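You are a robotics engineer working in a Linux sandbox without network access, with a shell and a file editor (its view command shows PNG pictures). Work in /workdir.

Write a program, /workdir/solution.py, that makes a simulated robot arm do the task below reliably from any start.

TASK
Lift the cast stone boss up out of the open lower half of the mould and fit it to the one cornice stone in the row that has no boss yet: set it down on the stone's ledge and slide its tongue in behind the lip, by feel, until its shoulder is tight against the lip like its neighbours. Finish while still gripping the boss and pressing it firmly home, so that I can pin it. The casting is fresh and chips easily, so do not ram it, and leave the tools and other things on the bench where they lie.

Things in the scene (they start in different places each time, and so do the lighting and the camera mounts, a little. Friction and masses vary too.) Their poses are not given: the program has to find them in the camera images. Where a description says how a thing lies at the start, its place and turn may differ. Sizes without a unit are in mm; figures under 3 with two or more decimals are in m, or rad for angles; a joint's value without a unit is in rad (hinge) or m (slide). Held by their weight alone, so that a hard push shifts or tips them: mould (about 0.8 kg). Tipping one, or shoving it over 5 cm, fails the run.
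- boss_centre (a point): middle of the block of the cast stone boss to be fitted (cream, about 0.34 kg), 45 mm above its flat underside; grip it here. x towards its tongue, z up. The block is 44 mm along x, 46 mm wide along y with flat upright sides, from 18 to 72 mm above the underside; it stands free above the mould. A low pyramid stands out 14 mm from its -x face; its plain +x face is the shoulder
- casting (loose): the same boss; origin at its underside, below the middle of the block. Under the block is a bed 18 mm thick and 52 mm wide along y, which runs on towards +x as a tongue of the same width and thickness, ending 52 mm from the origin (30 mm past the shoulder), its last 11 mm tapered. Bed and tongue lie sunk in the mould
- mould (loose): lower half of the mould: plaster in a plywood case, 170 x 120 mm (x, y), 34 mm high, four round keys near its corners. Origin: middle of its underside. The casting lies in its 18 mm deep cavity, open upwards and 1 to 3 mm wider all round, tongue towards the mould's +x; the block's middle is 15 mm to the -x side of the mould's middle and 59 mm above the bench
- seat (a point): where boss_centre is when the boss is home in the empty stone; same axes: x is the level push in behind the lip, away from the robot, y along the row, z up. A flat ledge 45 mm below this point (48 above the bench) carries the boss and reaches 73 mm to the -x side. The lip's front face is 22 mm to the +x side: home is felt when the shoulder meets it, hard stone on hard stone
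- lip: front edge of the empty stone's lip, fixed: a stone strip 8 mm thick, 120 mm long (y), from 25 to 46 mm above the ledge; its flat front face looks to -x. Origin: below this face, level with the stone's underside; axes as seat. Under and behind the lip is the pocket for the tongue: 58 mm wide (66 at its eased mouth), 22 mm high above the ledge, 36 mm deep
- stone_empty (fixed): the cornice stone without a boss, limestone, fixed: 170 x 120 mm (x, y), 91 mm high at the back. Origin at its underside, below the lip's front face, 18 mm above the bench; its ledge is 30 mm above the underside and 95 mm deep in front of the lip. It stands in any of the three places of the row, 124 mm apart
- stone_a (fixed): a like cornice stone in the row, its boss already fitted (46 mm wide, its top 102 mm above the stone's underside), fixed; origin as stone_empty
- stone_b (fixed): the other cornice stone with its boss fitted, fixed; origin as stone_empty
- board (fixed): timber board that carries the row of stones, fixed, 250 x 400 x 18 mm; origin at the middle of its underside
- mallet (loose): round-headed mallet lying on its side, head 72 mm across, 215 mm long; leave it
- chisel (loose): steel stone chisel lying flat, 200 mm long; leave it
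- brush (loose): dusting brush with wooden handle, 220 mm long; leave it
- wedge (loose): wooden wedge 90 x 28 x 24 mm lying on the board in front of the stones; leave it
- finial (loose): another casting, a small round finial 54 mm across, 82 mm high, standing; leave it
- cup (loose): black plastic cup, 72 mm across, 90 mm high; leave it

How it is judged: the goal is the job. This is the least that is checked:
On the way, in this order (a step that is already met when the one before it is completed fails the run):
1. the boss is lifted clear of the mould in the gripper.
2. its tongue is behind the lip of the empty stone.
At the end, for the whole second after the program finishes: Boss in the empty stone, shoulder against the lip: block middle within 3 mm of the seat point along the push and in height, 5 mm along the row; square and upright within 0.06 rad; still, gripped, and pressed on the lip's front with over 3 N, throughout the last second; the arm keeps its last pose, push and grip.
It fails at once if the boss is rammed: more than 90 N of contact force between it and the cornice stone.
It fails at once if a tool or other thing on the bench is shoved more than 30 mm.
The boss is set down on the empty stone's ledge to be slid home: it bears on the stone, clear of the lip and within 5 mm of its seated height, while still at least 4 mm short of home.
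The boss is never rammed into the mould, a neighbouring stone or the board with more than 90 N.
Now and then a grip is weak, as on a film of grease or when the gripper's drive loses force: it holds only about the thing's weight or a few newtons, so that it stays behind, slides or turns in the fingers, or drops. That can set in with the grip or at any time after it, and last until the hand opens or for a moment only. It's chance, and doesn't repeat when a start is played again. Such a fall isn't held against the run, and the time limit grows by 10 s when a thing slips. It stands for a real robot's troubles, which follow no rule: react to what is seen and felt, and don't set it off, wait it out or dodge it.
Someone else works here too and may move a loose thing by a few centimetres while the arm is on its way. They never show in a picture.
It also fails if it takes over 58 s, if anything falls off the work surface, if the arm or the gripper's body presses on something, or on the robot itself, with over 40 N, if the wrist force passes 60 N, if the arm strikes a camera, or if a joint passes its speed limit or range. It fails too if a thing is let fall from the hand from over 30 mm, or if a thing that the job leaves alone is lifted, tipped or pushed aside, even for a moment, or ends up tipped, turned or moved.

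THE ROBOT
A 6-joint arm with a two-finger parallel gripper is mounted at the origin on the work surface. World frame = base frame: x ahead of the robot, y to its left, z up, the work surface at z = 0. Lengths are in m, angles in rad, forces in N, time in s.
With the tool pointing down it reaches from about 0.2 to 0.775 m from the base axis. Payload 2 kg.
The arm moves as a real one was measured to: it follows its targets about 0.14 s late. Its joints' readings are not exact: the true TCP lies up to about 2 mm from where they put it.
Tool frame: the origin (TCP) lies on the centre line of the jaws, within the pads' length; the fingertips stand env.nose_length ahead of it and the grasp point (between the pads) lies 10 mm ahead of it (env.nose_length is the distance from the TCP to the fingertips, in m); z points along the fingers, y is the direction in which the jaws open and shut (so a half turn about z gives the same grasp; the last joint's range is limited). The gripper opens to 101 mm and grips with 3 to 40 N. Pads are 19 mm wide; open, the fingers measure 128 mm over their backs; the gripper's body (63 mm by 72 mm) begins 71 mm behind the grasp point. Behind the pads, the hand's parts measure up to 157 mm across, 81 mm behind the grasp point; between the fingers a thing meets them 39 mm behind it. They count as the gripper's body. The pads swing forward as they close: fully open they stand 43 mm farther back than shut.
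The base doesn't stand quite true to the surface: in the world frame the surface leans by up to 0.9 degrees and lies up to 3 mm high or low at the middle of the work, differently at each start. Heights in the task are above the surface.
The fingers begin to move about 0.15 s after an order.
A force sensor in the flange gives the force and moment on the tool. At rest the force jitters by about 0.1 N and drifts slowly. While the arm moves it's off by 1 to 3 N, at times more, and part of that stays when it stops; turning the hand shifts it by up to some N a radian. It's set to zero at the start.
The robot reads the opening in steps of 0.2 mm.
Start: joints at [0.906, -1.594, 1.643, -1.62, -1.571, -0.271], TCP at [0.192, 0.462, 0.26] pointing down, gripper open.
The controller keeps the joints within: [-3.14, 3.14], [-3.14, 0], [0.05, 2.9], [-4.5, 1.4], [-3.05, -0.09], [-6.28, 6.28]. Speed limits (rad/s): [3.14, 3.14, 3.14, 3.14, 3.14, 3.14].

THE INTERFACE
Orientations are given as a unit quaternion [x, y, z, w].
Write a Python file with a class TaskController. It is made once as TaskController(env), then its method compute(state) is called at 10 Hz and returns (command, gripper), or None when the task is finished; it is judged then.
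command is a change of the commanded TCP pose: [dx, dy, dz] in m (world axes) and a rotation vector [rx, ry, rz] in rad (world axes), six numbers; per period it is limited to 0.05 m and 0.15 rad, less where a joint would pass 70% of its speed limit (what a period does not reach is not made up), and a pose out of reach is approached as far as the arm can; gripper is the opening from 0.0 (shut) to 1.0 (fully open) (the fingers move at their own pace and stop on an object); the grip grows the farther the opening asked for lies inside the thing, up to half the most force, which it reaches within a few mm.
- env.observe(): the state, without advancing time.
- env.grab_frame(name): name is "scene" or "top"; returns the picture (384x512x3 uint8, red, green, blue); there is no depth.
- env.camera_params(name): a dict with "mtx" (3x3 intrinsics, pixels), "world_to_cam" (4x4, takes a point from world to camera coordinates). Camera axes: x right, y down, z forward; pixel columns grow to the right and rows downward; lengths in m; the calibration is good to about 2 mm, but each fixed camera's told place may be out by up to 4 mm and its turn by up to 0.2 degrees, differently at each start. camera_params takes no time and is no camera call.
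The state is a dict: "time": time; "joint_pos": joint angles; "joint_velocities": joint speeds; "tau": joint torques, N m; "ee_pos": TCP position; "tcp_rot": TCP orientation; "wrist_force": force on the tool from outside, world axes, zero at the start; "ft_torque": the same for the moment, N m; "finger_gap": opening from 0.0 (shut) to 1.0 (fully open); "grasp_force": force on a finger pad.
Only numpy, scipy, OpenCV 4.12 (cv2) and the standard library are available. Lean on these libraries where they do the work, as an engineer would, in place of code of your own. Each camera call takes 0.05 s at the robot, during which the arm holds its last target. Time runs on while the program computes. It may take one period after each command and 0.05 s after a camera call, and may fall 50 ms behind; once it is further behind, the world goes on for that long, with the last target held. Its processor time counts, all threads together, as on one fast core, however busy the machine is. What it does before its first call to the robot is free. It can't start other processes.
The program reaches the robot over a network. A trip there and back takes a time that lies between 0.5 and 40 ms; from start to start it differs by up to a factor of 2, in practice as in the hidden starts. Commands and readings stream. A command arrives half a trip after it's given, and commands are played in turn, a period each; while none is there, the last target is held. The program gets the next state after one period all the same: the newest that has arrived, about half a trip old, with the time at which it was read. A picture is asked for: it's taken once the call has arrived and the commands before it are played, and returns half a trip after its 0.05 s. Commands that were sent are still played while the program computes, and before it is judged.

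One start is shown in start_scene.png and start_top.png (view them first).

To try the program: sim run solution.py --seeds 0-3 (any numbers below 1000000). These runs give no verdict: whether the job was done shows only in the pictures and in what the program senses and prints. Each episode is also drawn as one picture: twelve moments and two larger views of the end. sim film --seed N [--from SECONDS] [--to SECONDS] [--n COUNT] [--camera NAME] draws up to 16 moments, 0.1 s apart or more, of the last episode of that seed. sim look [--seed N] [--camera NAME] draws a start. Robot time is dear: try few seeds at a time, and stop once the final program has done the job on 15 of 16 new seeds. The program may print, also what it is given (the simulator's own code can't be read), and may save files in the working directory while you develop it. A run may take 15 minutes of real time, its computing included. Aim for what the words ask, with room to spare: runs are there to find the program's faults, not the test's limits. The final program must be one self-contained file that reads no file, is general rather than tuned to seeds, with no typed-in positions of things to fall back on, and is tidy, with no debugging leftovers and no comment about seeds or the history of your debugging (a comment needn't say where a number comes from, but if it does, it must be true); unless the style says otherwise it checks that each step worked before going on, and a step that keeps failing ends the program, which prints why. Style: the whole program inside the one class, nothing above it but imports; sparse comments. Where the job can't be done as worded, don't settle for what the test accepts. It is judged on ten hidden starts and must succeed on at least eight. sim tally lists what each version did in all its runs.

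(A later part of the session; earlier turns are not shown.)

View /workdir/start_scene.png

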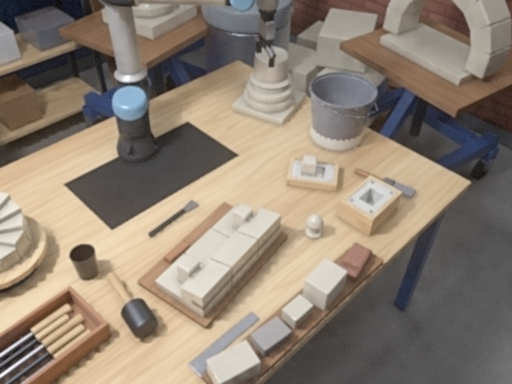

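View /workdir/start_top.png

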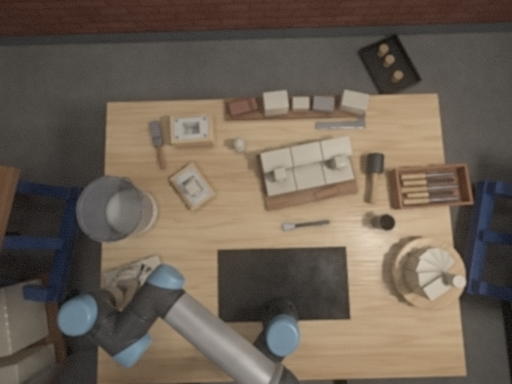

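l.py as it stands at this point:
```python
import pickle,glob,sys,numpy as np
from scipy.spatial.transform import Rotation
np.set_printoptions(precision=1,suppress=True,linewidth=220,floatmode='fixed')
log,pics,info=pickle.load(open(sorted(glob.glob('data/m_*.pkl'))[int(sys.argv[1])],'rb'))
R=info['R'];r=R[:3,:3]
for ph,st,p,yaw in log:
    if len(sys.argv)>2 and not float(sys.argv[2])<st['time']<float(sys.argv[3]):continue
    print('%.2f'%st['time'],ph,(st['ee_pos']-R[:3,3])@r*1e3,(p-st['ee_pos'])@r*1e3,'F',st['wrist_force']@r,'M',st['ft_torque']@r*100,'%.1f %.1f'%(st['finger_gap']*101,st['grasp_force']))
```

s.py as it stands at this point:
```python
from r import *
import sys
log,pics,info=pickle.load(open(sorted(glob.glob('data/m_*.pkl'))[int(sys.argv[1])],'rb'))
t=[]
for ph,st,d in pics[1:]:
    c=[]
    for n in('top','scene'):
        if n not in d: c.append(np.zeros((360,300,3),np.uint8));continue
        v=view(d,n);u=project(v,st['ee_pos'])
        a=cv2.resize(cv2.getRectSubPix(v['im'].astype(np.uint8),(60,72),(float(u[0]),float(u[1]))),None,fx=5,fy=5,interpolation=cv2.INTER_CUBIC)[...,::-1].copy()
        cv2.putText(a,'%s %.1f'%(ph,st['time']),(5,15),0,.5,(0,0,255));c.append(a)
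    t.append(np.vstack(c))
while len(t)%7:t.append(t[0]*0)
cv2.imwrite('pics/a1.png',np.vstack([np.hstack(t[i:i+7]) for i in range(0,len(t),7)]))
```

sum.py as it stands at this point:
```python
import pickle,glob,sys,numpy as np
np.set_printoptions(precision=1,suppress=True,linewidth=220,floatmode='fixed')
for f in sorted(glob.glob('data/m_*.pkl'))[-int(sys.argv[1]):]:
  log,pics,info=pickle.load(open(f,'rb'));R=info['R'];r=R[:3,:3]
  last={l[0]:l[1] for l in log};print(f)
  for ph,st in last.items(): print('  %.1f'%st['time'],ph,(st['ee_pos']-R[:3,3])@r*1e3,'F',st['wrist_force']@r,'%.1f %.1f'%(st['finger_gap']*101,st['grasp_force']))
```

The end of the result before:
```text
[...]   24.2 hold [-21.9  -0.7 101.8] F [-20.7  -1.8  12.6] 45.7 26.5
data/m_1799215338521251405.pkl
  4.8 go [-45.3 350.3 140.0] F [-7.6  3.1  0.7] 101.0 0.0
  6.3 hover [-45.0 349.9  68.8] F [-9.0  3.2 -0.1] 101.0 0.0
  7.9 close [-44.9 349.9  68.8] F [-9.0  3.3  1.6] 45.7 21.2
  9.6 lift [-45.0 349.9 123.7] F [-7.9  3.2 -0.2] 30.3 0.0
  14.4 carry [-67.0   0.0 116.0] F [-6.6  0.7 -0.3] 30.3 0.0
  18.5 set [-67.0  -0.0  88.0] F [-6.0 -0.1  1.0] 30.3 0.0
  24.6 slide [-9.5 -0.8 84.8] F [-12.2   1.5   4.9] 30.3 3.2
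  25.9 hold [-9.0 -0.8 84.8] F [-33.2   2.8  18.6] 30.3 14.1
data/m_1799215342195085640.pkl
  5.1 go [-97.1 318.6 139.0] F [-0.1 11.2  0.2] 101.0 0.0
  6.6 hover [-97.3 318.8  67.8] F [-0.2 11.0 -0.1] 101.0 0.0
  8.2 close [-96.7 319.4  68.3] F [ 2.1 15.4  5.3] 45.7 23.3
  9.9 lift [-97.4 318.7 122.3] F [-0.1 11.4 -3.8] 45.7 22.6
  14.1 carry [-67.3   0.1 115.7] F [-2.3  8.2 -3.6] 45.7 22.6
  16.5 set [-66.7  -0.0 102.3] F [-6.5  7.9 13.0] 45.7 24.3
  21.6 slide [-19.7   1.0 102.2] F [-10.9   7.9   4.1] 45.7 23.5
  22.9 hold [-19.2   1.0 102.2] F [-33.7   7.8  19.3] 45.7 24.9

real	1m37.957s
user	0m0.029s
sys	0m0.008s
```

```bash
cd /workdir; python3 l.py -2 6.5 9.8; python3 s.py -2
```

View /workdir/pics/a1.png

```text
6.62 close [-45.0 349.9  68.7] [-0.0  0.0  0.0] F [-8.9  3.1  0.2] M [ 1.5  5.1 -6.1] 101.0 0.0
6.72 close [-45.0 349.9  68.7] [-0.0 -0.0 -0.0] F [-8.9  3.1  0.1] M [ 1.6  4.2 -6.7] 98.3 0.0
6.82 close [-45.0 349.9  68.7] [0.0 0.0 0.0] F [-8.8  3.1  0.1] M [ 1.1  4.0 -7.1] 90.2 0.0
6.92 close [-45.0 349.9  68.7] [0.0 0.0 0.0] F [-8.9  3.3  0.0] M [ 1.3  4.1 -7.5] 78.7 0.0
7.02 close [-45.0 349.9  68.7] [0.0 0.0 0.0] F [-8.5  3.2  0.3] M [ 1.5  4.0 -6.9] 64.4 0.0
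7.12 close [-45.0 349.9  68.7] [0.0 0.0 0.0] F [-9.0  3.2  0.3] M [ 1.5  4.3 -6.1] 47.3 0.0
7.22 close [-44.9 350.0  68.8] [-0.1 -0.0 -0.1] F [-8.6  3.8  1.6] M [ 5.7  3.8 -5.4] 45.7 21.3
7.32 close [-44.9 349.9  68.8] [-0.1 -0.0 -0.1] F [-9.0  3.2  2.2] M [-0.9 14.3 -4.9] 45.7 21.2
7.42 close [-44.9 349.9  68.8] [-0.1 -0.0 -0.1] F [-9.1  3.2  1.5] M [-1.1  7.2 -4.8] 45.7 21.2
7.52 close [-44.9 349.9  68.8] [-0.1 -0.0 -0.1] F [-9.1  3.3  1.8] M [-0.3  8.2 -4.9] 45.7 21.2
7.62 close [-44.9 349.9  68.8] [-0.1 -0.0 -0.1] F [-9.0  3.6  1.5] M [-1.0  8.3 -5.2] 45.7 21.2
7.72 close [-44.9 349.9  68.8] [-0.1 -0.0 -0.1] F [-8.9  3.3  1.9] M [-1.0  7.1 -4.4] 45.7 21.2
7.82 close [-44.9 349.9  68.8] [-0.1 -0.0 -0.1] F [-8.9  3.2  1.9] M [-1.2  7.2 -4.6] 45.7 21.2
7.92 close [-44.9 349.9  68.8] [-0.1 -0.0 -0.1] F [-9.0  3.3  1.6] M [-0.9  8.0 -5.1] 45.7 21.2
8.02 lift [-44.9 349.9  68.8] [-0.1 -0.0  1.0] F [-8.9  3.2  1.9] M [-1.2  7.3 -6.1] 45.7 21.2
8.22 lift [-45.0 349.9  68.9] [-0.0 -0.0  4.2] F [-8.2  3.4 -1.3] M [ -2.3 -12.7  -5.7] 45.7 20.9
8.32 lift [-45.2 349.9  69.6] [0.2 0.0 8.6] F [-8.7  2.5 -2.3] M [ 3.5 -0.0 -6.0] 45.7 20.9
8.42 lift [-45.2 349.9  72.3] [ 0.2  0.0 12.4] F [-8.0  3.3 -2.5] M [ 5.8  1.1 -5.9] 45.7 20.8
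8.52 lift [-45.2 349.9  76.9] [ 0.2  0.0 15.4] F [-8.5  3.2 -2.5] M [ 5.1  1.8 -5.9] 45.7 19.9
8.62 lift [-45.1 349.9  83.0] [ 0.2  0.0 17.1] F [-8.0  3.6 -3.3] M [ 4.7  2.3 -5.2] 45.6 19.9
8.72 lift [-45.1 349.9  90.1] [ 0.1  0.0 17.5] F [-8.2  3.2 -3.1] M [ 7.3  1.4 -6.2] 45.4 19.9
8.82 lift [-45.1 349.9  97.7] [ 0.1 -0.0 16.5] F [-8.2  2.0 -2.1] M [ 7.5  1.6 -6.5] 45.2 19.8
8.92 lift [-44.4 349.7 106.1] [-0.6  0.2 13.2] F [-12.3  -2.8  23.9] M [-213.5  113.2   -5.3] 38.4 17.9
9.02 lift [-44.8 349.9 112.4] [-0.2  0.0 10.1] F [-8.2  1.6 -1.2] M [ 1.4  6.4 -7.0] 30.3 0.0
9.12 lift [-44.9 349.9 117.6] [-0.1 -0.0  6.1] F [-8.6  2.0  0.3] M [ 1.6  5.0 -7.6] 30.3 0.0
9.22 lift [-44.9 349.9 121.3] [-0.1 -0.0  2.4] F [-7.8  2.9  0.5] M [ 0.2  5.2 -6.0] 30.3 0.0
9.32 lift [-44.9 349.9 123.0] [-0.1 -0.0  0.6] F [-8.2  3.7 -0.3] M [ 1.3  4.2 -5.7] 30.3 0.0
9.42 lift [-45.0 349.9 123.6] [-0.0 -0.0  0.1] F [-8.2  3.3 -0.4] M [ 2.5  4.3 -5.5] 30.3 0.0
9.52 lift [-45.0 349.9 123.7] [-0.0 -0.0  0.0] F [-8.0  3.0 -0.2] M [ 2.3  4.4 -5.7] 30.3 0.0
9.62 lift [-45.0 349.9 123.7] [-0.0  0.0  0.0] F [-7.9  3.2 -0.2] M [ 1.9  4.1 -5.9] 30.3 0.0
9.72 carry [-45.0 349.9 123.7] [-2.3 -2.0  0.0] F [-7.8  2.9 -0.2] M [ 1.2  4.2 -5.6] 30.3 0.0
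```

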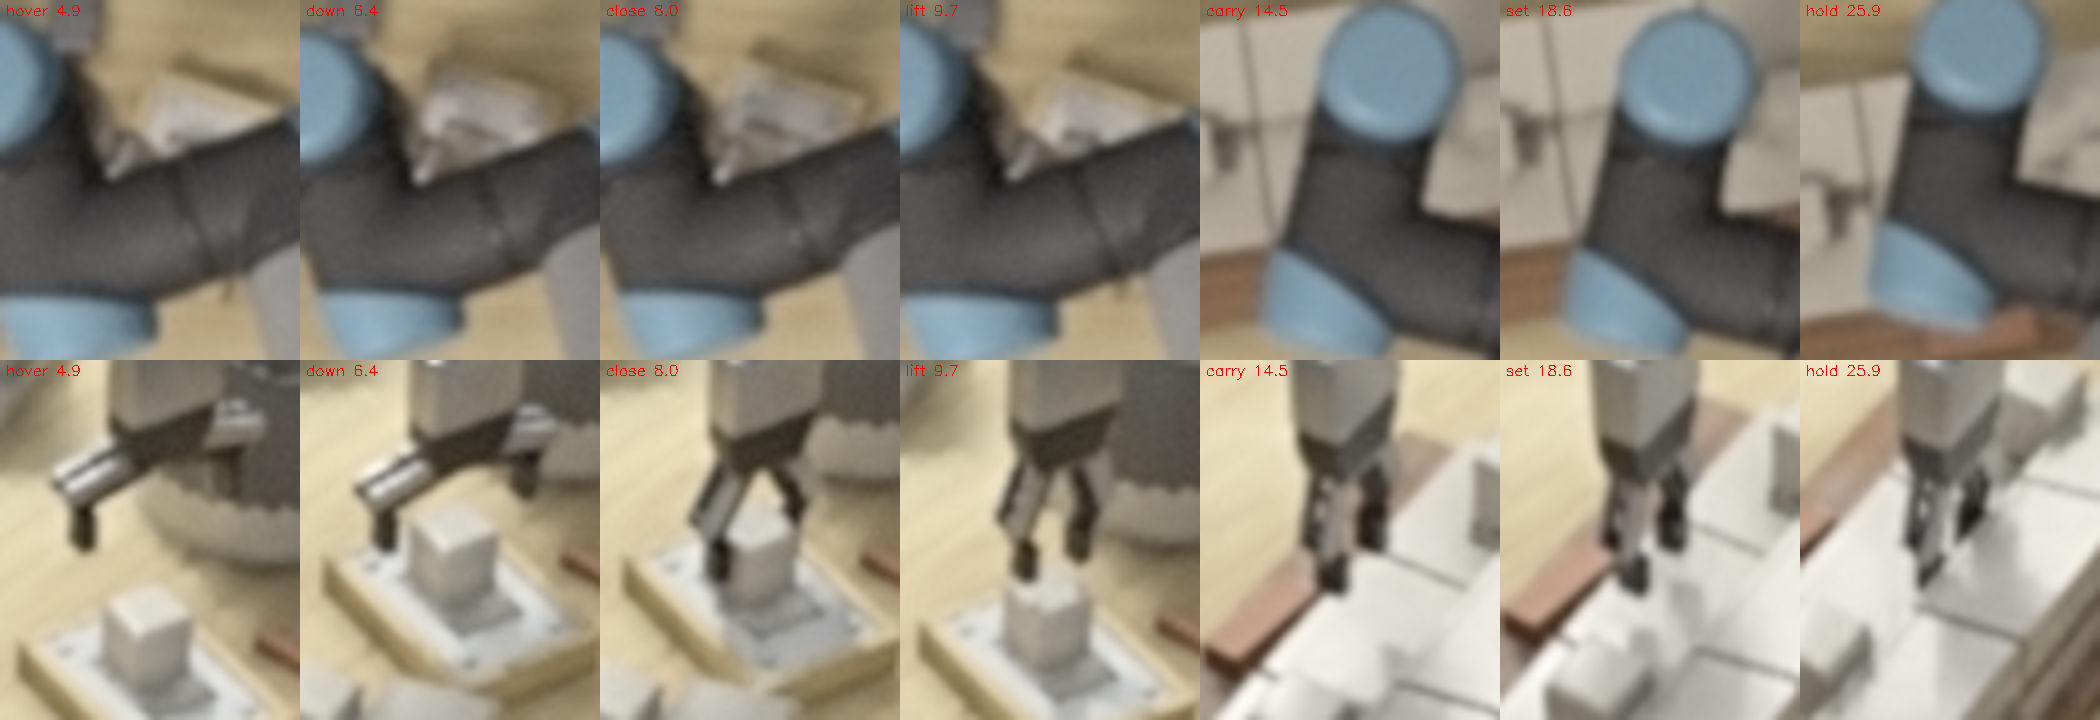

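```bash
cd /workdir; cat > solution.py <<'E'
import itertools
from types import SimpleNamespace

import cv2
import numpy as np
from scipy.spatial import ConvexHull
from scipy.spatial.transform import Rotation


class TaskController:
    """Finds mould and stones by render-and-compare, then fits the boss by feel.

    Poses are 4x4 matrices in metres; shapes are lists of faces, written in mm.
    """

    PERIOD = 0.1
    ATTEMPTS = 5

    PITCH = 0.124          # spacing of the stones
    LEDGE = 0.048
    SHOULDER = 0.022
    GRIP_HEIGHT = 0.053    # TCP above the boss's underside
    CARRY = 0.047          # underside above the ledge: clears it even if the boss sags
    LANE = 0.195           # carrying lane, short of home, in front of the board
    SET_DOWN = 0.045       # short of home, tongue still clear of the lip
    OPEN, SHUT = 1.0, 0.37

    BED_FORCE, REST_FORCE, HOME_FORCE, BUMP_FORCE = 12.0, 3.0, 14.0, 22.0
    WEIGHT = 3.4

    # Log-colour axes: yellow-blue, red-green (both little changed by shadow), brightness.
    TONES = np.float32([[0.5, 0.5, -1], [0.7, -0.7, 0], [0.1, 0.1, 0.1]])
    TONE_NOISE = 0.025
    SUPERSAMPLE = 3
    CAMERA_ERROR = {"top": 0.0027, "scene": 0.004}
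    PLANAR, SPATIAL = [0, 1, 5], [0, 1, 2, 3, 4, 5]

    class Fault(Exception):
        """A step did not work."""

    def __init__(self, env):
        cv2.setNumThreads(1)
        self.env = env
        pyramid = [(-22, y, z) for y in (-20, 20) for z in (22, 68)] + [(-36, 0, 45)]
        self.boss_shape = (self.box((-22, 22), (-23, 23), (18, 72)) + self.solid(pyramid)
                           + self.box((-22, 52), (-26, 26), (0, 18)))
        self.empty_mould = (self.box((-85, 85), (-60, 60), (0, 33.4))
                            + self.patch(71, 46, 33.6) + self.patch(40, 29, 33.8))
        self.cavity = self.pose(-0.015, 0, 0.016)
        self.full_mould = self.empty_mould + self.placed(self.boss_shape, self.cavity)
        self.opening = self.OPEN
        self.aloft = False
        self.steps = self.job()

    def compute(self, state):
        self.state = state
        return next(self.steps, None)

    # ---- the job ----

    def job(self):
        self.pos = np.array(self.state["ee_pos"], float)
        self.rot = Rotation.from_quat(self.state["tcp_rot"])
        self.viewpoint = self.pos, self.rot
        self.last_held = None
        for attempt in range(self.ATTEMPTS):
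            try:
                if not (self.aloft and self.gripping()):
                    if attempt:
                        yield from self.withdraw()
                    boss = self.survey() if self.last_held is None else self.find_boss()
                    yield from self.pick(boss)
                if self.aloft:
                    yield from self.carry()
                yield from self.set_down()
                yield from self.slide_home()
                print("The boss is home, gripped and pressed against the lip.")
                return
            except self.Fault as fault:
                print(f"{self.state['time']:.1f} s: {fault}")
                yield self.step(self.state["ee_pos"] - self.pos)
                yield from self.wait(3)
        print(f"Stopped: the boss is not fitted after {self.ATTEMPTS} attempts.")

    def pick(self, boss):
        in_mould = boss is None
        if in_mould:
            boss = self.mould @ self.cavity
        self.grasp = min((Rotation.from_rotvec(np.pi * axis) for axis in np.eye(3)[:2]),
                         key=lambda g: (self.turn_of(boss) * g * self.rot.inv()).magnitude())
        hover, rot = self.hand_at(boss, z=0.05)
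        yield from self.travel([np.r_[hover[:2], self.pos[2]], hover], rot, 0.28)
        if in_mould:
            boss = yield from self.follow_mould()
        else:
            yield from self.travel([self.hand_at(boss)[0]], rot, 0.04)
        yield from self.tare()
        self.zero[2] -= self.WEIGHT
        self.last_held = boss
        yield from self.set_fingers(self.SHUT)
        if not self.gripping() or self.state["grasp_force"] < 10:
            raise self.Fault("no firm grip on the boss")
        x, y, z = self.from_home()
        self.aloft = not (x > 0.008 - self.SET_DOWN and abs(y) < 0.015 and abs(z) < 0.01)
        if self.aloft:
            rise = max(self.CARRY - z, 0.045)
            yield from self.travel([self.pos + [0, 0, rise]], self.rot, 0.07)
        else:
            yield from self.travel([self.pos], self.hand_at(self.home)[1], 0.02)

    def follow_mould(self):
        """Brings the open hand round the block, looking again in case the mould was moved."""
        for _ in range(5):
            self.track_mould(self.look(["scene"], shifts=self.mould_shifts))
            boss = self.mould @ self.cavity
            pos, rot = self.hand_at(boss)
            if np.linalg.norm(pos - self.pos) < 0.004:
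                return boss
            above = max(self.pos[2], pos[2] + 0.025)
            path = [np.r_[self.pos[:2], above], np.r_[pos[:2], above], pos]
            yield from self.travel(path, rot, 0.07)
        raise self.Fault("the mould does not keep still")

    def carry(self):
        x, y, _ = self.from_home()
        along_row = y + self.slot * self.PITCH
        path = [(-self.SET_DOWN, 0)]
        if abs(y) > 0.03:
            entry = y - along_row + np.clip(along_row, -0.28, 0.28)
            path = [(min(x, -self.LANE), entry), (-self.LANE, np.clip(y, -0.04, 0.04)),
                    (0.05 - self.LANE, 0)] + path
        points = [self.hand_at(self.home, x, y, self.CARRY)[0] for x, y in path]
        yield from self.travel(points, self.hand_at(self.home)[1], 0.18)
        yield from self.tare()

    def set_down(self):
        """Beds the boss flat on the ledge, which also proves the grip, then eases off."""
        while self.load()[2] < self.BED_FORCE:
            self.check_grip()
            height = self.from_home()[2]
            if height < -0.0065:
                self.aloft = False
                raise self.Fault("the fingers slid down the boss")
            rate = 0.0003 if self.load()[2] > 3 else 0.0006 if height < 0.009 else 0.0014
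            yield self.step([0, 0, -rate])
        self.aloft = False
        for _ in range(8):
            yield self.feel(0)
        if self.from_home()[2] > 0.007:
            raise self.Fault("the boss has sagged in the fingers")

    def slide_home(self):
        for _ in range(3):
            short = yield from self.push_to_stop()
            if short < 0.007:
                return
            if short < 0.02:
                break
            # The twist about the vertical tells which corner of the tongue has caught.
            twist = self.state["ft_torque"][2] - self.zero_twist - 0.05 * self.load()[1]
            for move in ([-0.004, 0, 0], [0, -0.005 * np.sign(twist), 0]):
                yield from self.travel([self.pos + self.home[:3, :3] @ move], self.rot, 0.01)
        raise self.Fault(f"the boss jams {1000 * short:.0f} mm short of home")

    def push_to_stop(self):
        """Slides in until the boss stands still under a firm push; returns how far short."""
        firm, dragging = [], 0
        while dragging < 50:
            self.check_grip()
            short, push = -self.from_home()[0], -self.load()[0]
            if short < -0.007:
                raise self.Fault("the fingers slid along the boss")
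            firm = firm + [short] if abs(push - self.HOME_FORCE) < 3 else []
            if len(firm) >= 8 and np.ptp(firm[-8:]) < 0.0003:
                return short
            if push > 5:
                dragging += 1
                yield self.feel(2e-5 * (self.HOME_FORCE - push))
            else:
                near_contact = short < 0.007 or 0.02 < short < 0.037
                yield self.feel(0.0006 if near_contact else 0.0014)
        raise self.Fault("the boss will not take a firm push")

    def withdraw(self):
        """Lets go and clears the cameras' view."""
        self.aloft = False
        if self.gripping():
            yield from self.travel([self.pos - 0.001 * self.home[:3, 0]], self.rot, 0.02)
        yield from self.set_fingers(self.OPEN)
        pos, rot = self.viewpoint
        yield from self.travel([self.pos + [0, 0, 0.06]], self.rot, 0.2, settle=False)
        yield from self.travel([np.r_[self.pos[:2], pos[2]], pos], rot, 0.35)

    # ---- moving and feeling ----

    def step(self, move=(0, 0, 0), turn=(0, 0, 0)):
        self.pos = self.pos + move
        self.rot = Rotation.from_rotvec(turn) * self.rot
        return np.r_[move, turn], self.opening

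    def wait(self, periods):
        for _ in range(periods):
            yield self.step()

    def travel(self, points, rot, speed, settle=True):
        """Follows a polyline with rounded corners; stops on a bump or a lost boss."""
        path = np.vstack([self.pos, *points])
        length = np.r_[0, np.cumsum(np.linalg.norm(np.diff(path, axis=0), axis=1))]
        turn = (rot * self.rot.inv()).as_rotvec()
        count = int(max(length[-1] / speed, np.linalg.norm(turn) / 1.0) / self.PERIOD) + 1
        marks = np.linspace(0, length[-1], count + 1)
        rates = [np.diff(np.interp(marks, length, axis)) for axis in path.T]
        rates += [np.full(count, angle / count) for angle in turn]
        moves = np.transpose([np.convolve(r, np.array([1, 2, 3, 2, 1]) / 9) for r in rates])
        forces = []
        for move in np.vstack([moves, np.zeros((3 * settle, 6))]):
            yield self.step(move[:3], move[3:])
            if self.aloft:
                self.check_grip()
            forces = forces[-3:] + [np.array(self.state["wrist_force"])]
            if self.opening == self.OPEN or self.aloft:
                if np.linalg.norm(forces[-1] - forces[0]) > self.BUMP_FORCE:
                    raise self.Fault("the hand bumped into something")
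        if settle and np.linalg.norm(self.state["ee_pos"] - self.pos) > 0.005:
            raise self.Fault("the arm did not reach its target")

    def feel(self, advance):
        """One step along the push, yielding sideways and bearing lightly on the ledge."""
        _, side, up = self.load()
        give = np.clip([2e-5 * side, 1.2e-5 * (up - self.REST_FORCE)], -0.0004, 0.0004)
        return self.step(self.home[:3, :3] @ np.r_[advance, give])

    def set_fingers(self, opening):
        self.opening = opening
        yield from self.wait(4)
        for _ in range(12):
            gap = self.state["finger_gap"]
            yield self.step()
            if abs(self.state["finger_gap"] - gap) < 0.005:
                return

    def tare(self):
        readings = []
        for _ in range(3):
            yield self.step()
            readings.append(np.r_[self.state["wrist_force"], self.state["ft_torque"][2]])
        mean = np.mean(readings, axis=0)
        self.zero, self.zero_twist = mean[:3], mean[3]

    def load(self):
        """Force on the boss from its surroundings, in the seat's axes."""
        return (self.state["wrist_force"] - self.zero) @ self.home[:3, :3]

    def gripping(self):
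        return 0.42 < self.state["finger_gap"] < 0.49

    def check_grip(self):
        if not self.gripping():
            raise self.Fault("the boss has left the fingers")
        self.last_held = self.held_pose()

    def hand_at(self, boss, x=0.0, y=0.0, z=0.0):
        return (boss @ [x, y, z + self.GRIP_HEIGHT, 1])[:3], self.turn_of(boss) * self.grasp

    def held_pose(self):
        held = self.pose(*self.state["ee_pos"])
        held[:3, :3] = (self.rot * self.grasp.inv()).as_matrix()
        return held @ self.pose(0, 0, -self.GRIP_HEIGHT)

    def from_home(self):
        return (np.linalg.inv(self.home) @ self.held_pose())[:3, 3]

    # ---- finding things ----

    def survey(self):
        """Locates the row, its empty stone and the mould. None stands for a boss in the mould."""
        views = self.look(frames=2)
        reach = np.arange(0.1, 0.85, 0.006), np.arange(-0.65, 0.65, 0.006)

        row = self.pale_rectangle(views, reach, 0.08, (0.18, 0.372), np.arange(-0.8, 0.8, 0.08))
        fits = []
        for view in views:
            row = self.align([view], self.row_shape(None), row, 16)[0]
            fits.append(row)
        costs = {slot: sum(self.compare(view, self.row_shape(slot), fit).cost
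                           for view, fit in zip(views, fits)) for slot in (-1, 0, 1)}
        self.slot = min(costs, key=costs.get)
        row, self.row_shifts = self.fuse(views, fits, 0.07)
        self.home = row @ self.pose(-self.SHOULDER, self.slot * self.PITCH, self.LEDGE)
        self.stones = self.placed(self.row_shape(self.slot), row)

        rough = self.pale_rectangle(views, reach, 0.034, (0.144, 0.094),
                                    np.arange(-np.pi / 2, np.pi / 2, 0.13))
        ways = [[self.align([view], self.full_mould, rough @ self.pose(yaw=yaw), 8)
                 for view in views] for yaw in (0, np.pi)]
        best = min(ways, key=lambda way: sum(match.cost for _, match in way))
        self.mould, self.mould_shifts = self.fuse(views, [fit for fit, _ in best], 0.04)
        self.first_views, self.first_mould = views, [fit for fit, _ in best]

    def fuse(self, views, fits, height):
        """Weighs the cameras' fits and the bench's height; returns each camera's shift too."""
        if np.linalg.norm(fits[0][:3, 3] - fits[1][:3, 3]) > 0.03:
            raise self.Fault("the cameras disagree")
        rows, values = [[0, 0, 1 / 0.003]], [0]
        for view, fit in zip(views, fits):
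            slant = (fit[:2, 3] - view.eye[:2]) / (view.eye[2] - height)
            rows += list(np.c_[np.eye(2), slant] / self.CAMERA_ERROR[view.name])
            values += list(fit[:2, 3] / self.CAMERA_ERROR[view.name])
        fused = self.pose(*np.linalg.lstsq(np.array(rows), np.array(values), rcond=None)[0])
        fused[:3, :3] = Rotation.from_matrix([fit[:3, :3] for fit in fits]).mean().as_matrix()
        return fused, {view.name: fit @ np.linalg.inv(fused) for view, fit in zip(views, fits)}

    def track_mould(self, views):
        x, y, z = self.mould[:3, 3]
        span = np.arange(-0.17, 0.17, 0.006)
        yaws = self.turn_of(self.mould).as_rotvec()[2] + np.arange(-0.52, 0.53, 0.13)
        rough = self.pale_rectangle(views, (x + span, y + span), z + 0.034, (0.144, 0.094), yaws)
        rough[2, 3] = z
        fits = [self.align(views, self.full_mould, start, 10) for start in (self.mould, rough)]
        self.mould = min(fits, key=lambda fit: fit[1].cost)[0]

    def find_boss(self):
        """Searches round the place where the boss was last held; None if it is in the mould."""
        held = self.last_held
        near_mould = (np.linalg.norm(held[:2, 3] - self.mould[:2, 3])
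                      < np.linalg.norm(held[:2, 3] - self.home[:2, 3]))
        views = self.look(frames=2, shifts=self.mould_shifts)
        self.track_mould(views)
        for view, first, fit in zip(views, self.first_views, self.first_mould):
            self.paint_backdrop(view, first, fit)
            if not near_mould:
                self.aim(view, self.row_shifts[view.name])
            view.screens = self.stones + self.placed(self.empty_mould, self.mould)

        in_cavity = self.mould @ self.cavity
        on_ledge = self.home @ self.pose(min((np.linalg.inv(self.home) @ held)[0, 3], 0))
        starts = [in_cavity] + [on_ledge @ self.pose(x) for x in (0, -0.012, -0.024)]
        lies = Rotation.create_group("O").as_matrix()
        yaws = [self.pose(yaw=yaw)[:3, :3] for yaw in (-0.4, 0.4)]
        for centre in self.changed_places(views, held):
            for lie, yaw in itertools.product(lies, yaws):
                start = self.pose(*centre)
                start[:3, :3] = yaw @ held[:3, :3] @ lie
                starts.append(start @ self.pose(-0.004, 0, -0.033))
        for rounds, keep in ((3, 12), (6, 4), (12, 1)):
            fits = [self.align(views, self.boss_shape, s, rounds, self.SPATIAL) for s in starts]
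            fits.sort(key=lambda fit: -fit[1].gain)
            starts = [fit[0] for fit in fits[:keep]]
        boss, match = fits[0]
        if match.gain < 60:
            raise self.Fault("the boss is nowhere to be seen")
        offset = np.linalg.inv(in_cavity) @ boss
        if np.linalg.norm((offset @ [0, 0, 0.045, 1])[:3] - [0, 0, 0.045]) < 0.006:
            return None
        if boss[2, 2] < np.cos(0.7):
            raise self.Fault("the boss has toppled and cannot be gripped from above")
        if boss[2, 2] > np.cos(0.15):
            middle = (boss @ [0, 0, 0.045, 1])[:3]
            boss = self.pose(*middle - [0, 0, 0.045], np.arctan2(boss[1, 0], boss[0, 0]))
        return boss

    def paint_backdrop(self, view, first, first_mould):
        """Gives the view a picture of the bench without the boss, and the boss's colour."""
        block = self.project(first, (first_mould @ self.cavity @ [0, 0, 0.06, 1])[:3])
        colour = cv2.getRectSubPix(first.image, (7, 7), tuple(block)).mean(axis=(0, 1))
        outline = self.outline(first, self.placed(self.full_mould, first_mould))
        hole = cv2.dilate(outline, np.ones((5, 5), np.uint8))
        view.backdrop = np.float32(cv2.inpaint(np.uint8(first.image), hole, 3, cv2.INPAINT_TELEA))
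        view.screens = self.stones
        match = self.compare(view, self.empty_mould, self.mould)
        view.backdrop[match.window] = match.picture
        view.hue = colour / np.linalg.norm(colour)

    def changed_places(self, views, held):
        """The two boss-sized spots near `held` where both views differ most from the backdrop."""
        span = np.arange(-0.15, 0.15, 0.006)
        grid = np.stack(np.meshgrid(held[0, 3] + span, held[1, 3] + span,
                                    np.arange(0.024, 0.11, 0.006)), axis=-1).reshape(1, -1, 3)
        score = 1.0
        for view in views:
            change = np.linalg.norm(self.tone(view.image) - self.tone(view.backdrop), axis=2)
            change = cv2.GaussianBlur(np.clip(change - 0.025, 0, 0.1), (0, 0), 5)
            u, v = np.clip(self.project(view, grid[0]), 0, np.subtract(change.shape[::-1], 1)).T
            score = score * change[v.round().astype(int), u.round().astype(int)]
        first = grid[0, score.argmax()]
        score[np.linalg.norm(grid[0] - first, axis=1) < 0.03] = 0
        return first, grid[0, score.argmax()]

    def pale_rectangle(self, views, axes, height, size, yaws):
        """Rough pose of a level rectangle that is bright and less yellow than the bench."""
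        xs, ys = np.meshgrid(*axes, indexing="ij")
        grid = np.dstack([xs, ys, np.full_like(xs, height)])
        pale = 1.0
        for view in views:
            pixels = np.float32(self.project(view, grid))
            tone = cv2.remap(self.tone(view.image), pixels, None, cv2.INTER_LINEAR)
            tone -= np.median(tone, axis=(0, 1))
            bright = np.clip((tone[..., 2] + 0.21) / 0.06, 0, 1)
            pale = np.minimum(pale, np.clip(-tone[..., 0] / 0.17, 0, 1) * bright)
        cell, rim = axes[0][1] - axes[0][0], 0.016
        half = int((np.hypot(*size) / 2 + rim) / cell) + 2
        dx, dy = np.mgrid[-half:half + 1, -half:half + 1] * cell
        found = []
        for yaw in yaws:
            outside = np.maximum(abs(dx * np.cos(yaw) + dy * np.sin(yaw)) - size[0] / 2,
                                 abs(dy * np.cos(yaw) - dx * np.sin(yaw)) - size[1] / 2)
            face, border = outside < 0, (outside >= 0) & (outside < rim)
            kernel = np.float32(face / face.sum() - border / border.sum())
            score = cv2.filter2D(pale, -1, kernel, borderType=cv2.BORDER_CONSTANT)
            found.append((score.max(), xs.flat[score.argmax()], ys.flat[score.argmax()], yaw))
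        score, x, y, yaw = max(found)
        if score < 0.2:
            raise self.Fault("the mould or the row of stones is not in sight")
        return self.pose(x, y, 0, yaw)

    # ---- render and compare ----

    def look(self, names=("top", "scene"), frames=1, shifts=None):
        views = []
        for name in names:
            image = np.float32(np.mean([self.env.grab_frame(name) for _ in range(frames)], axis=0))
            params = self.env.camera_params(name)
            view = SimpleNamespace(name=name, image=image, backdrop=None, screens=[], hue=None,
                                   told=params["mtx"] @ params["world_to_cam"][:3])
            self.aim(view, shifts[name] if shifts else np.eye(4))
            views.append(view)
        return views

    @staticmethod
    def aim(view, shift):
        view.matrix = view.told @ shift
        view.rays = np.linalg.inv(view.matrix[:, :3])
        view.eye = -view.rays @ view.matrix[:, 3]

    def align(self, views, shape, pose, rounds, free=PLANAR):
        """Gauss-Newton fit of a shape's pose; returns the pose and its summed match."""
        pose = pose.copy()
        middle = np.r_[np.vstack([corners for _, corners in shape]).mean(axis=0), 1]
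        damping = np.diag([30.0] * 3 + [0.1] * 3)[np.ix_(free, free)]
        for _ in range(rounds):
            pivot = (pose @ middle)[:3]
            matches = [self.compare(view, shape, pose) for view in views]
            normal, slope = map(sum, zip(*(self.linearise(m, pivot, free) for m in matches)))
            change = np.zeros(6)
            change[free] = 1.5 * np.linalg.solve(normal + damping, slope)
            turn = Rotation.from_rotvec(change[3:]).as_matrix()
            pose[:3, :3] = turn @ pose[:3, :3]
            pose[:3, 3] = turn @ (pose[:3, 3] - pivot) + pivot + change[:3]
            if abs(change[:3]).max() < 0.00015 and abs(change[3:]).max() < 0.002:
                break
        return pose, SimpleNamespace(cost=sum(m.cost for m in matches),
                                     gain=sum(m.gain for m in matches))

    def compare(self, view, shape, pose):
        """Draws the shape, gives each face its best colour and measures the misfit."""
        faces = self.placed(shape, pose)
        region = cv2.dilate(self.outline(view, faces), np.ones((9, 9), np.uint8))
        left, top, width, height = cv2.boundingRect(region)
        if min(width, height) < 3:
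            raise self.Fault("the thing sought is out of the picture")
        window = np.s_[top:top + height, left:left + width]
        region, image = region[window] > 0, view.image[window]
        cover, nearness = self.render(view, faces, np.array([left, top]), width, height)
        backdrop = np.zeros_like(image) if view.backdrop is None else view.backdrop[window]
        behind = cover[..., :1] * backdrop
        shares, target, seen = cover[region], (image - behind)[region], self.tone(image)[region]
        prior = np.tile(image[region].mean(axis=0), (cover.shape[2], 1))
        prior[0] -= backdrop[region].mean(axis=0)
        weight = np.ones(len(seen), np.float32)
        for _ in range(2):
            weighted = shares.T * weight
            colours = np.linalg.solve(weighted @ shares + 0.02 * np.eye(len(prior)),
                                      weighted @ target + 0.02 * prior)
            if view.hue is not None:
                colours = np.outer(colours @ view.hue, view.hue)
                colours[0] = 0
            picture = behind + cover @ np.float32(colours)
            error = seen - self.tone(picture)[region]
            weight = self.trust(error)
        gain = np.log(weight / self.trust(seen - self.tone(backdrop)[region])).sum()
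        return SimpleNamespace(view=view, window=window, region=region, picture=picture,
                               backdrop=backdrop, clear=cover[..., :1], nearness=nearness,
                               error=error, weight=weight, cost=-np.log(weight).mean(), gain=gain)

    def linearise(self, match, pivot, free):
        view = match.view
        nearness = cv2.dilate(match.nearness, np.ones((5, 5), np.uint8))[match.region]
        on = nearness > 0
        v, u = (index[on] + span.start for index, span in zip(match.region.nonzero(), match.window))
        points = view.eye + np.c_[u, v, np.ones(len(u))] @ view.rays.T / nearness[on, None]
        down, across = ((drawn - match.clear * fixed)[match.region][on] for drawn, fixed in zip(
            np.gradient(self.tone(match.picture), axis=(0, 1)),
            np.gradient(self.tone(match.backdrop), axis=(0, 1))))
        columns = []
        for k in free:
            motion = np.eye(3)[k] if k < 3 else np.cross(np.eye(3)[k - 3], points - pivot)
            flow = (self.project(view, points + 1e-4 * motion) - np.c_[u, v]) / 1e-4
            columns.append(-(across * flow[:, :1] + down * flow[:, 1:]).ravel())
        weighted = np.array(columns) * np.repeat(match.weight[on], 3)
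        return weighted @ np.transpose(columns), weighted @ match.error[on].ravel()

    def render(self, view, faces, corner, width, height):
        """Each face's blurred share of each pixel (layer 0: none), and the inverse depth."""
        fine = self.SUPERSAMPLE
        label = np.zeros((height * fine, width * fine), np.int32)
        nearness = np.zeros(label.shape, np.float32)
        for index, (normal, corners) in enumerate(faces + view.screens):
            distance = normal @ (corners[0] - view.eye)
            if distance >= 0:
                continue
            pixels = (self.project(view, corners) - corner + 0.5) * fine - 0.5
            low = np.maximum(pixels.min(axis=0), 0).astype(int)
            high = np.minimum(pixels.max(axis=0) + 2, label.shape[::-1]).astype(int)
            if (high <= low).any():
                continue
            inside = np.zeros((high - low)[::-1], np.uint8)
            cv2.fillConvexPoly(inside, cv2.convexHull(np.int32((pixels - low) * 16)), 1, shift=4)
            u, v = ((np.arange(low[k], high[k]) + 0.5) / fine - 0.5 + corner[k] for k in (0, 1))
            a, b, c = normal @ view.rays / distance
            plane = np.float32(a * u + c) + np.float32(b * v)[:, None]
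            part = np.s_[low[1]:high[1], low[0]:high[0]]
            front = (inside > 0) & (plane > nearness[part])
            nearness[part][front] = plane[front]
            label[part][front] = index + 1 if index < len(faces) else 0
        used = np.bincount(label.ravel()) > 0
        used[0] = True
        count = used.sum()
        pixel = (np.arange(height * fine) // fine * width)[:, None] + np.arange(width * fine) // fine
        cover = np.bincount((pixel * count + (np.cumsum(used) - 1)[label]).ravel(),
                            minlength=height * width * count).reshape(height, width, count)
        cover = cv2.GaussianBlur(np.float32(cover) / fine ** 2, (7, 7), 1.0)
        return np.atleast_3d(cover), (nearness * (label > 0))[1::fine, 1::fine].copy()

    def outline(self, view, faces):
        pixels = self.project(view, np.vstack([corners for _, corners in faces]))
        mask = np.zeros(view.image.shape[:2], np.uint8)
        return cv2.fillConvexPoly(mask, cv2.convexHull(np.int32(pixels.round())), 1)

    def tone(self, image):
        return cv2.transform(np.log(np.maximum(image, 0) + 8), self.TONES)

    def trust(self, error):
        return 1 / (1 + (error ** 2).sum(axis=1) / self.TONE_NOISE ** 2)

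    @staticmethod
    def project(view, points):
        scaled = points @ view.matrix[:, :3].T + view.matrix[:, 3]
        return scaled[..., :2] / scaled[..., 2:]

    # ---- shapes and poses ----

    def row_shape(self, empty):
        """Board and stones; the origin is on the bench below the middle of the middle lip."""
        faces = self.box((-155, 95), (-200, 200), (0, 18))
        for slot in (-1, 0, 1):
            sides = 1000 * slot * self.PITCH + np.array([-60, 60])
            profile = (0, 58), (0, 94), (75, 109), (75, 58)
            faces += self.box((-95, 75), sides, (18, 48)) + self.box((0, 44), sides, (48, 58))
            faces += self.solid([(x, y, z) for x, z in profile for y in sides])
            if slot != empty:
                seat = self.pose(-self.SHOULDER, slot * self.PITCH, self.LEDGE)
                faces += self.placed(self.boss_shape, seat)
        return faces

    @staticmethod
    def solid(corners):
        corners = np.array(corners) / 1000
        planes = np.unique(ConvexHull(corners).equations.round(6), axis=0)
        return [(p[:3], corners[abs(corners @ p[:3] + p[3]) < 1e-5]) for p in planes]

    def box(self, xs, ys, zs):
        return self.solid(list(itertools.product(xs, ys, zs)))

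    def patch(self, x, y, z):
        return [face for face in self.box((-x, x), (-y, y), (0, z)) if face[0][2] > 0.5]

    @staticmethod
    def placed(shape, pose):
        turn = pose[:3, :3]
        return [(turn @ normal, corners @ turn.T + pose[:3, 3]) for normal, corners in shape]

    @staticmethod
    def pose(x=0.0, y=0.0, z=0.0, yaw=0.0):
        c, s = np.cos(yaw), np.sin(yaw)
        return np.array([[c, -s, 0, x], [s, c, 0, y], [0, 0, 1, z], [0, 0, 0, 1]])

    @staticmethod
    def turn_of(pose):
        return Rotation.from_matrix(pose[:3, :3])
E
cat > off.py <<'E'
import pickle,glob,time,numpy as np,cv2
from solution import TaskController as TC
np.set_printoptions(precision=3,suppress=True,linewidth=220)
class Env:
    def __init__(s,d):s.d=d;s.i=0
    def grab_frame(s,n):s.i+=1;return s.d[n][s.i%len(s.d[n])]
    def camera_params(s,n):return s.d[n+'_p']
def q(T): return np.array([T[0,3],T[1,3],T[2,3],np.arctan2(T[1,0],T[0,0])])
if __name__=='__main__':
  for f in sorted(glob.glob('data/m_*.pkl')):
    log,pics,info=pickle.load(open(f,'rb'))
    c=TC(Env(pics[0][2]));t=time.process_time();c.survey();t=time.process_time()-t
    row=c.home@c.pose(.022,-c.slot*.124,-.048)
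    co=np.array([[c.compare(v,c.row_shape(k),c.row_shifts[v.name]@row).cost for k in(-1,0,1)] for v in c.first_views]);co-=co.min(1)[:,None]
    print(c.slot,info['e'],co.ravel(),(q(c.home@c.pose(.022,0,-.048))-q(info['R']))*1e3,(q(c.mould)-q(info['M']))*1e3,round(t,2))
    M=c.mould
    for ph,st,d in pics[1:3]:
      o=[]
      for off in ((0,0,0,0),(.04,0,0,.2),(-.03,.03,0,-.2),(0,-.045,0,0)):
        c.env=Env(d);c.mould=M@c.pose(*off);t=time.process_time();c.track_mould(c.look(['scene'],shifts=c.mould_shifts));o.append((q(c.mould)-q(M))[[0,1,3]]*1e3)
      print('    ',ph,np.round(o,1).ravel(),round(time.process_time()-t,2))
E
OPENBLAS_NUM_THREADS=1 python3 off.py
```

```text
1 1 [0.026 0.016 0.    0.065 0.062 0.   ] [ 0.448 -0.157  0.003 -0.362] [-0.192 -0.169  0.159 -0.321] 0.77
     hover [-0.6  0.7  2.3 -0.6  0.8  4.  -0.8  0.9  3.2 -0.6  0.7  4. ] 0.08
     down [  -0.8    0.7    4.3   -0.5    0.4    3.3 -168.  -112.1 -296.1   -0.7    0.7    5.5] 0.1
1 1 [0.04  0.046 0.    0.064 0.057 0.   ] [ 0.017 -0.145 -0.098 -1.344] [ 0.176 -0.027  0.267  1.394] 0.75
     hover [ 0.2 -0.2  3.4 -0.   0.1  0.3  0.   0.1  4.7 -0.  -0.1  4.5] 0.08
     down [-0.  -0.   4.1 -0.2 -0.2  2.5 -0.1 -0.2  2.2 -0.1 -0.1  5.4] 0.08
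-1 -1 [0.    0.039 0.029 0.    0.065 0.07 ] [ 1.186 -0.336  0.118  0.534] [ 0.17  -0.189  0.208  4.36 ] 0.51
     hover [-0.1 -0.1 -3.6 -0.2 -0.1 -2.8 -0.2  0.  -3.5 -0.2 -0.1 -2. ] 0.06
     down [-0.6 -0.2 -1.2 -0.5 -0.5 -0.4 -0.4 -0.3 -0.4 -0.4 -0.3 -0.8] 0.06
0 0 [0.027 0.    0.015 0.059 0.    0.045] [-0.182 -0.004 -0.131  0.047] [-0.022  0.371  0.156 -1.199] 0.6
     hover [ 0.   0.   0.7  0.3  0.1 -0.9  0.3  0.2 -1.1  0.   0.1  2.6] 0.08
     down [0.2 0.2 0.4 0.3 0.1 3.1 0.3 0.1 2.6 0.3 0.1 2.7] 0.08
Traceback (most recent call last):
  File "/workdir/off.py", line 12, in <module>
    c=TC(Env(pics[0][2]));t=time.process_time();c.survey();t=time.process_time()-t
                                                ~~~~~~~~^^
  File "/workdir/solution.py", line 297, in survey
    self.mould, self.mould_shifts = self.fuse(views, [fit for fit, _ in best], 0.04)
                                    ~~~~~~~~~^^^^^^^^^^^^^^^^^^^^^^^^^^^^^^^^^^^^^^^
  File "/workdir/solution.py", line 303, in fuse
    raise self.Fault("the cameras disagree")
solution.TaskController.Fault: the cameras disagree
```

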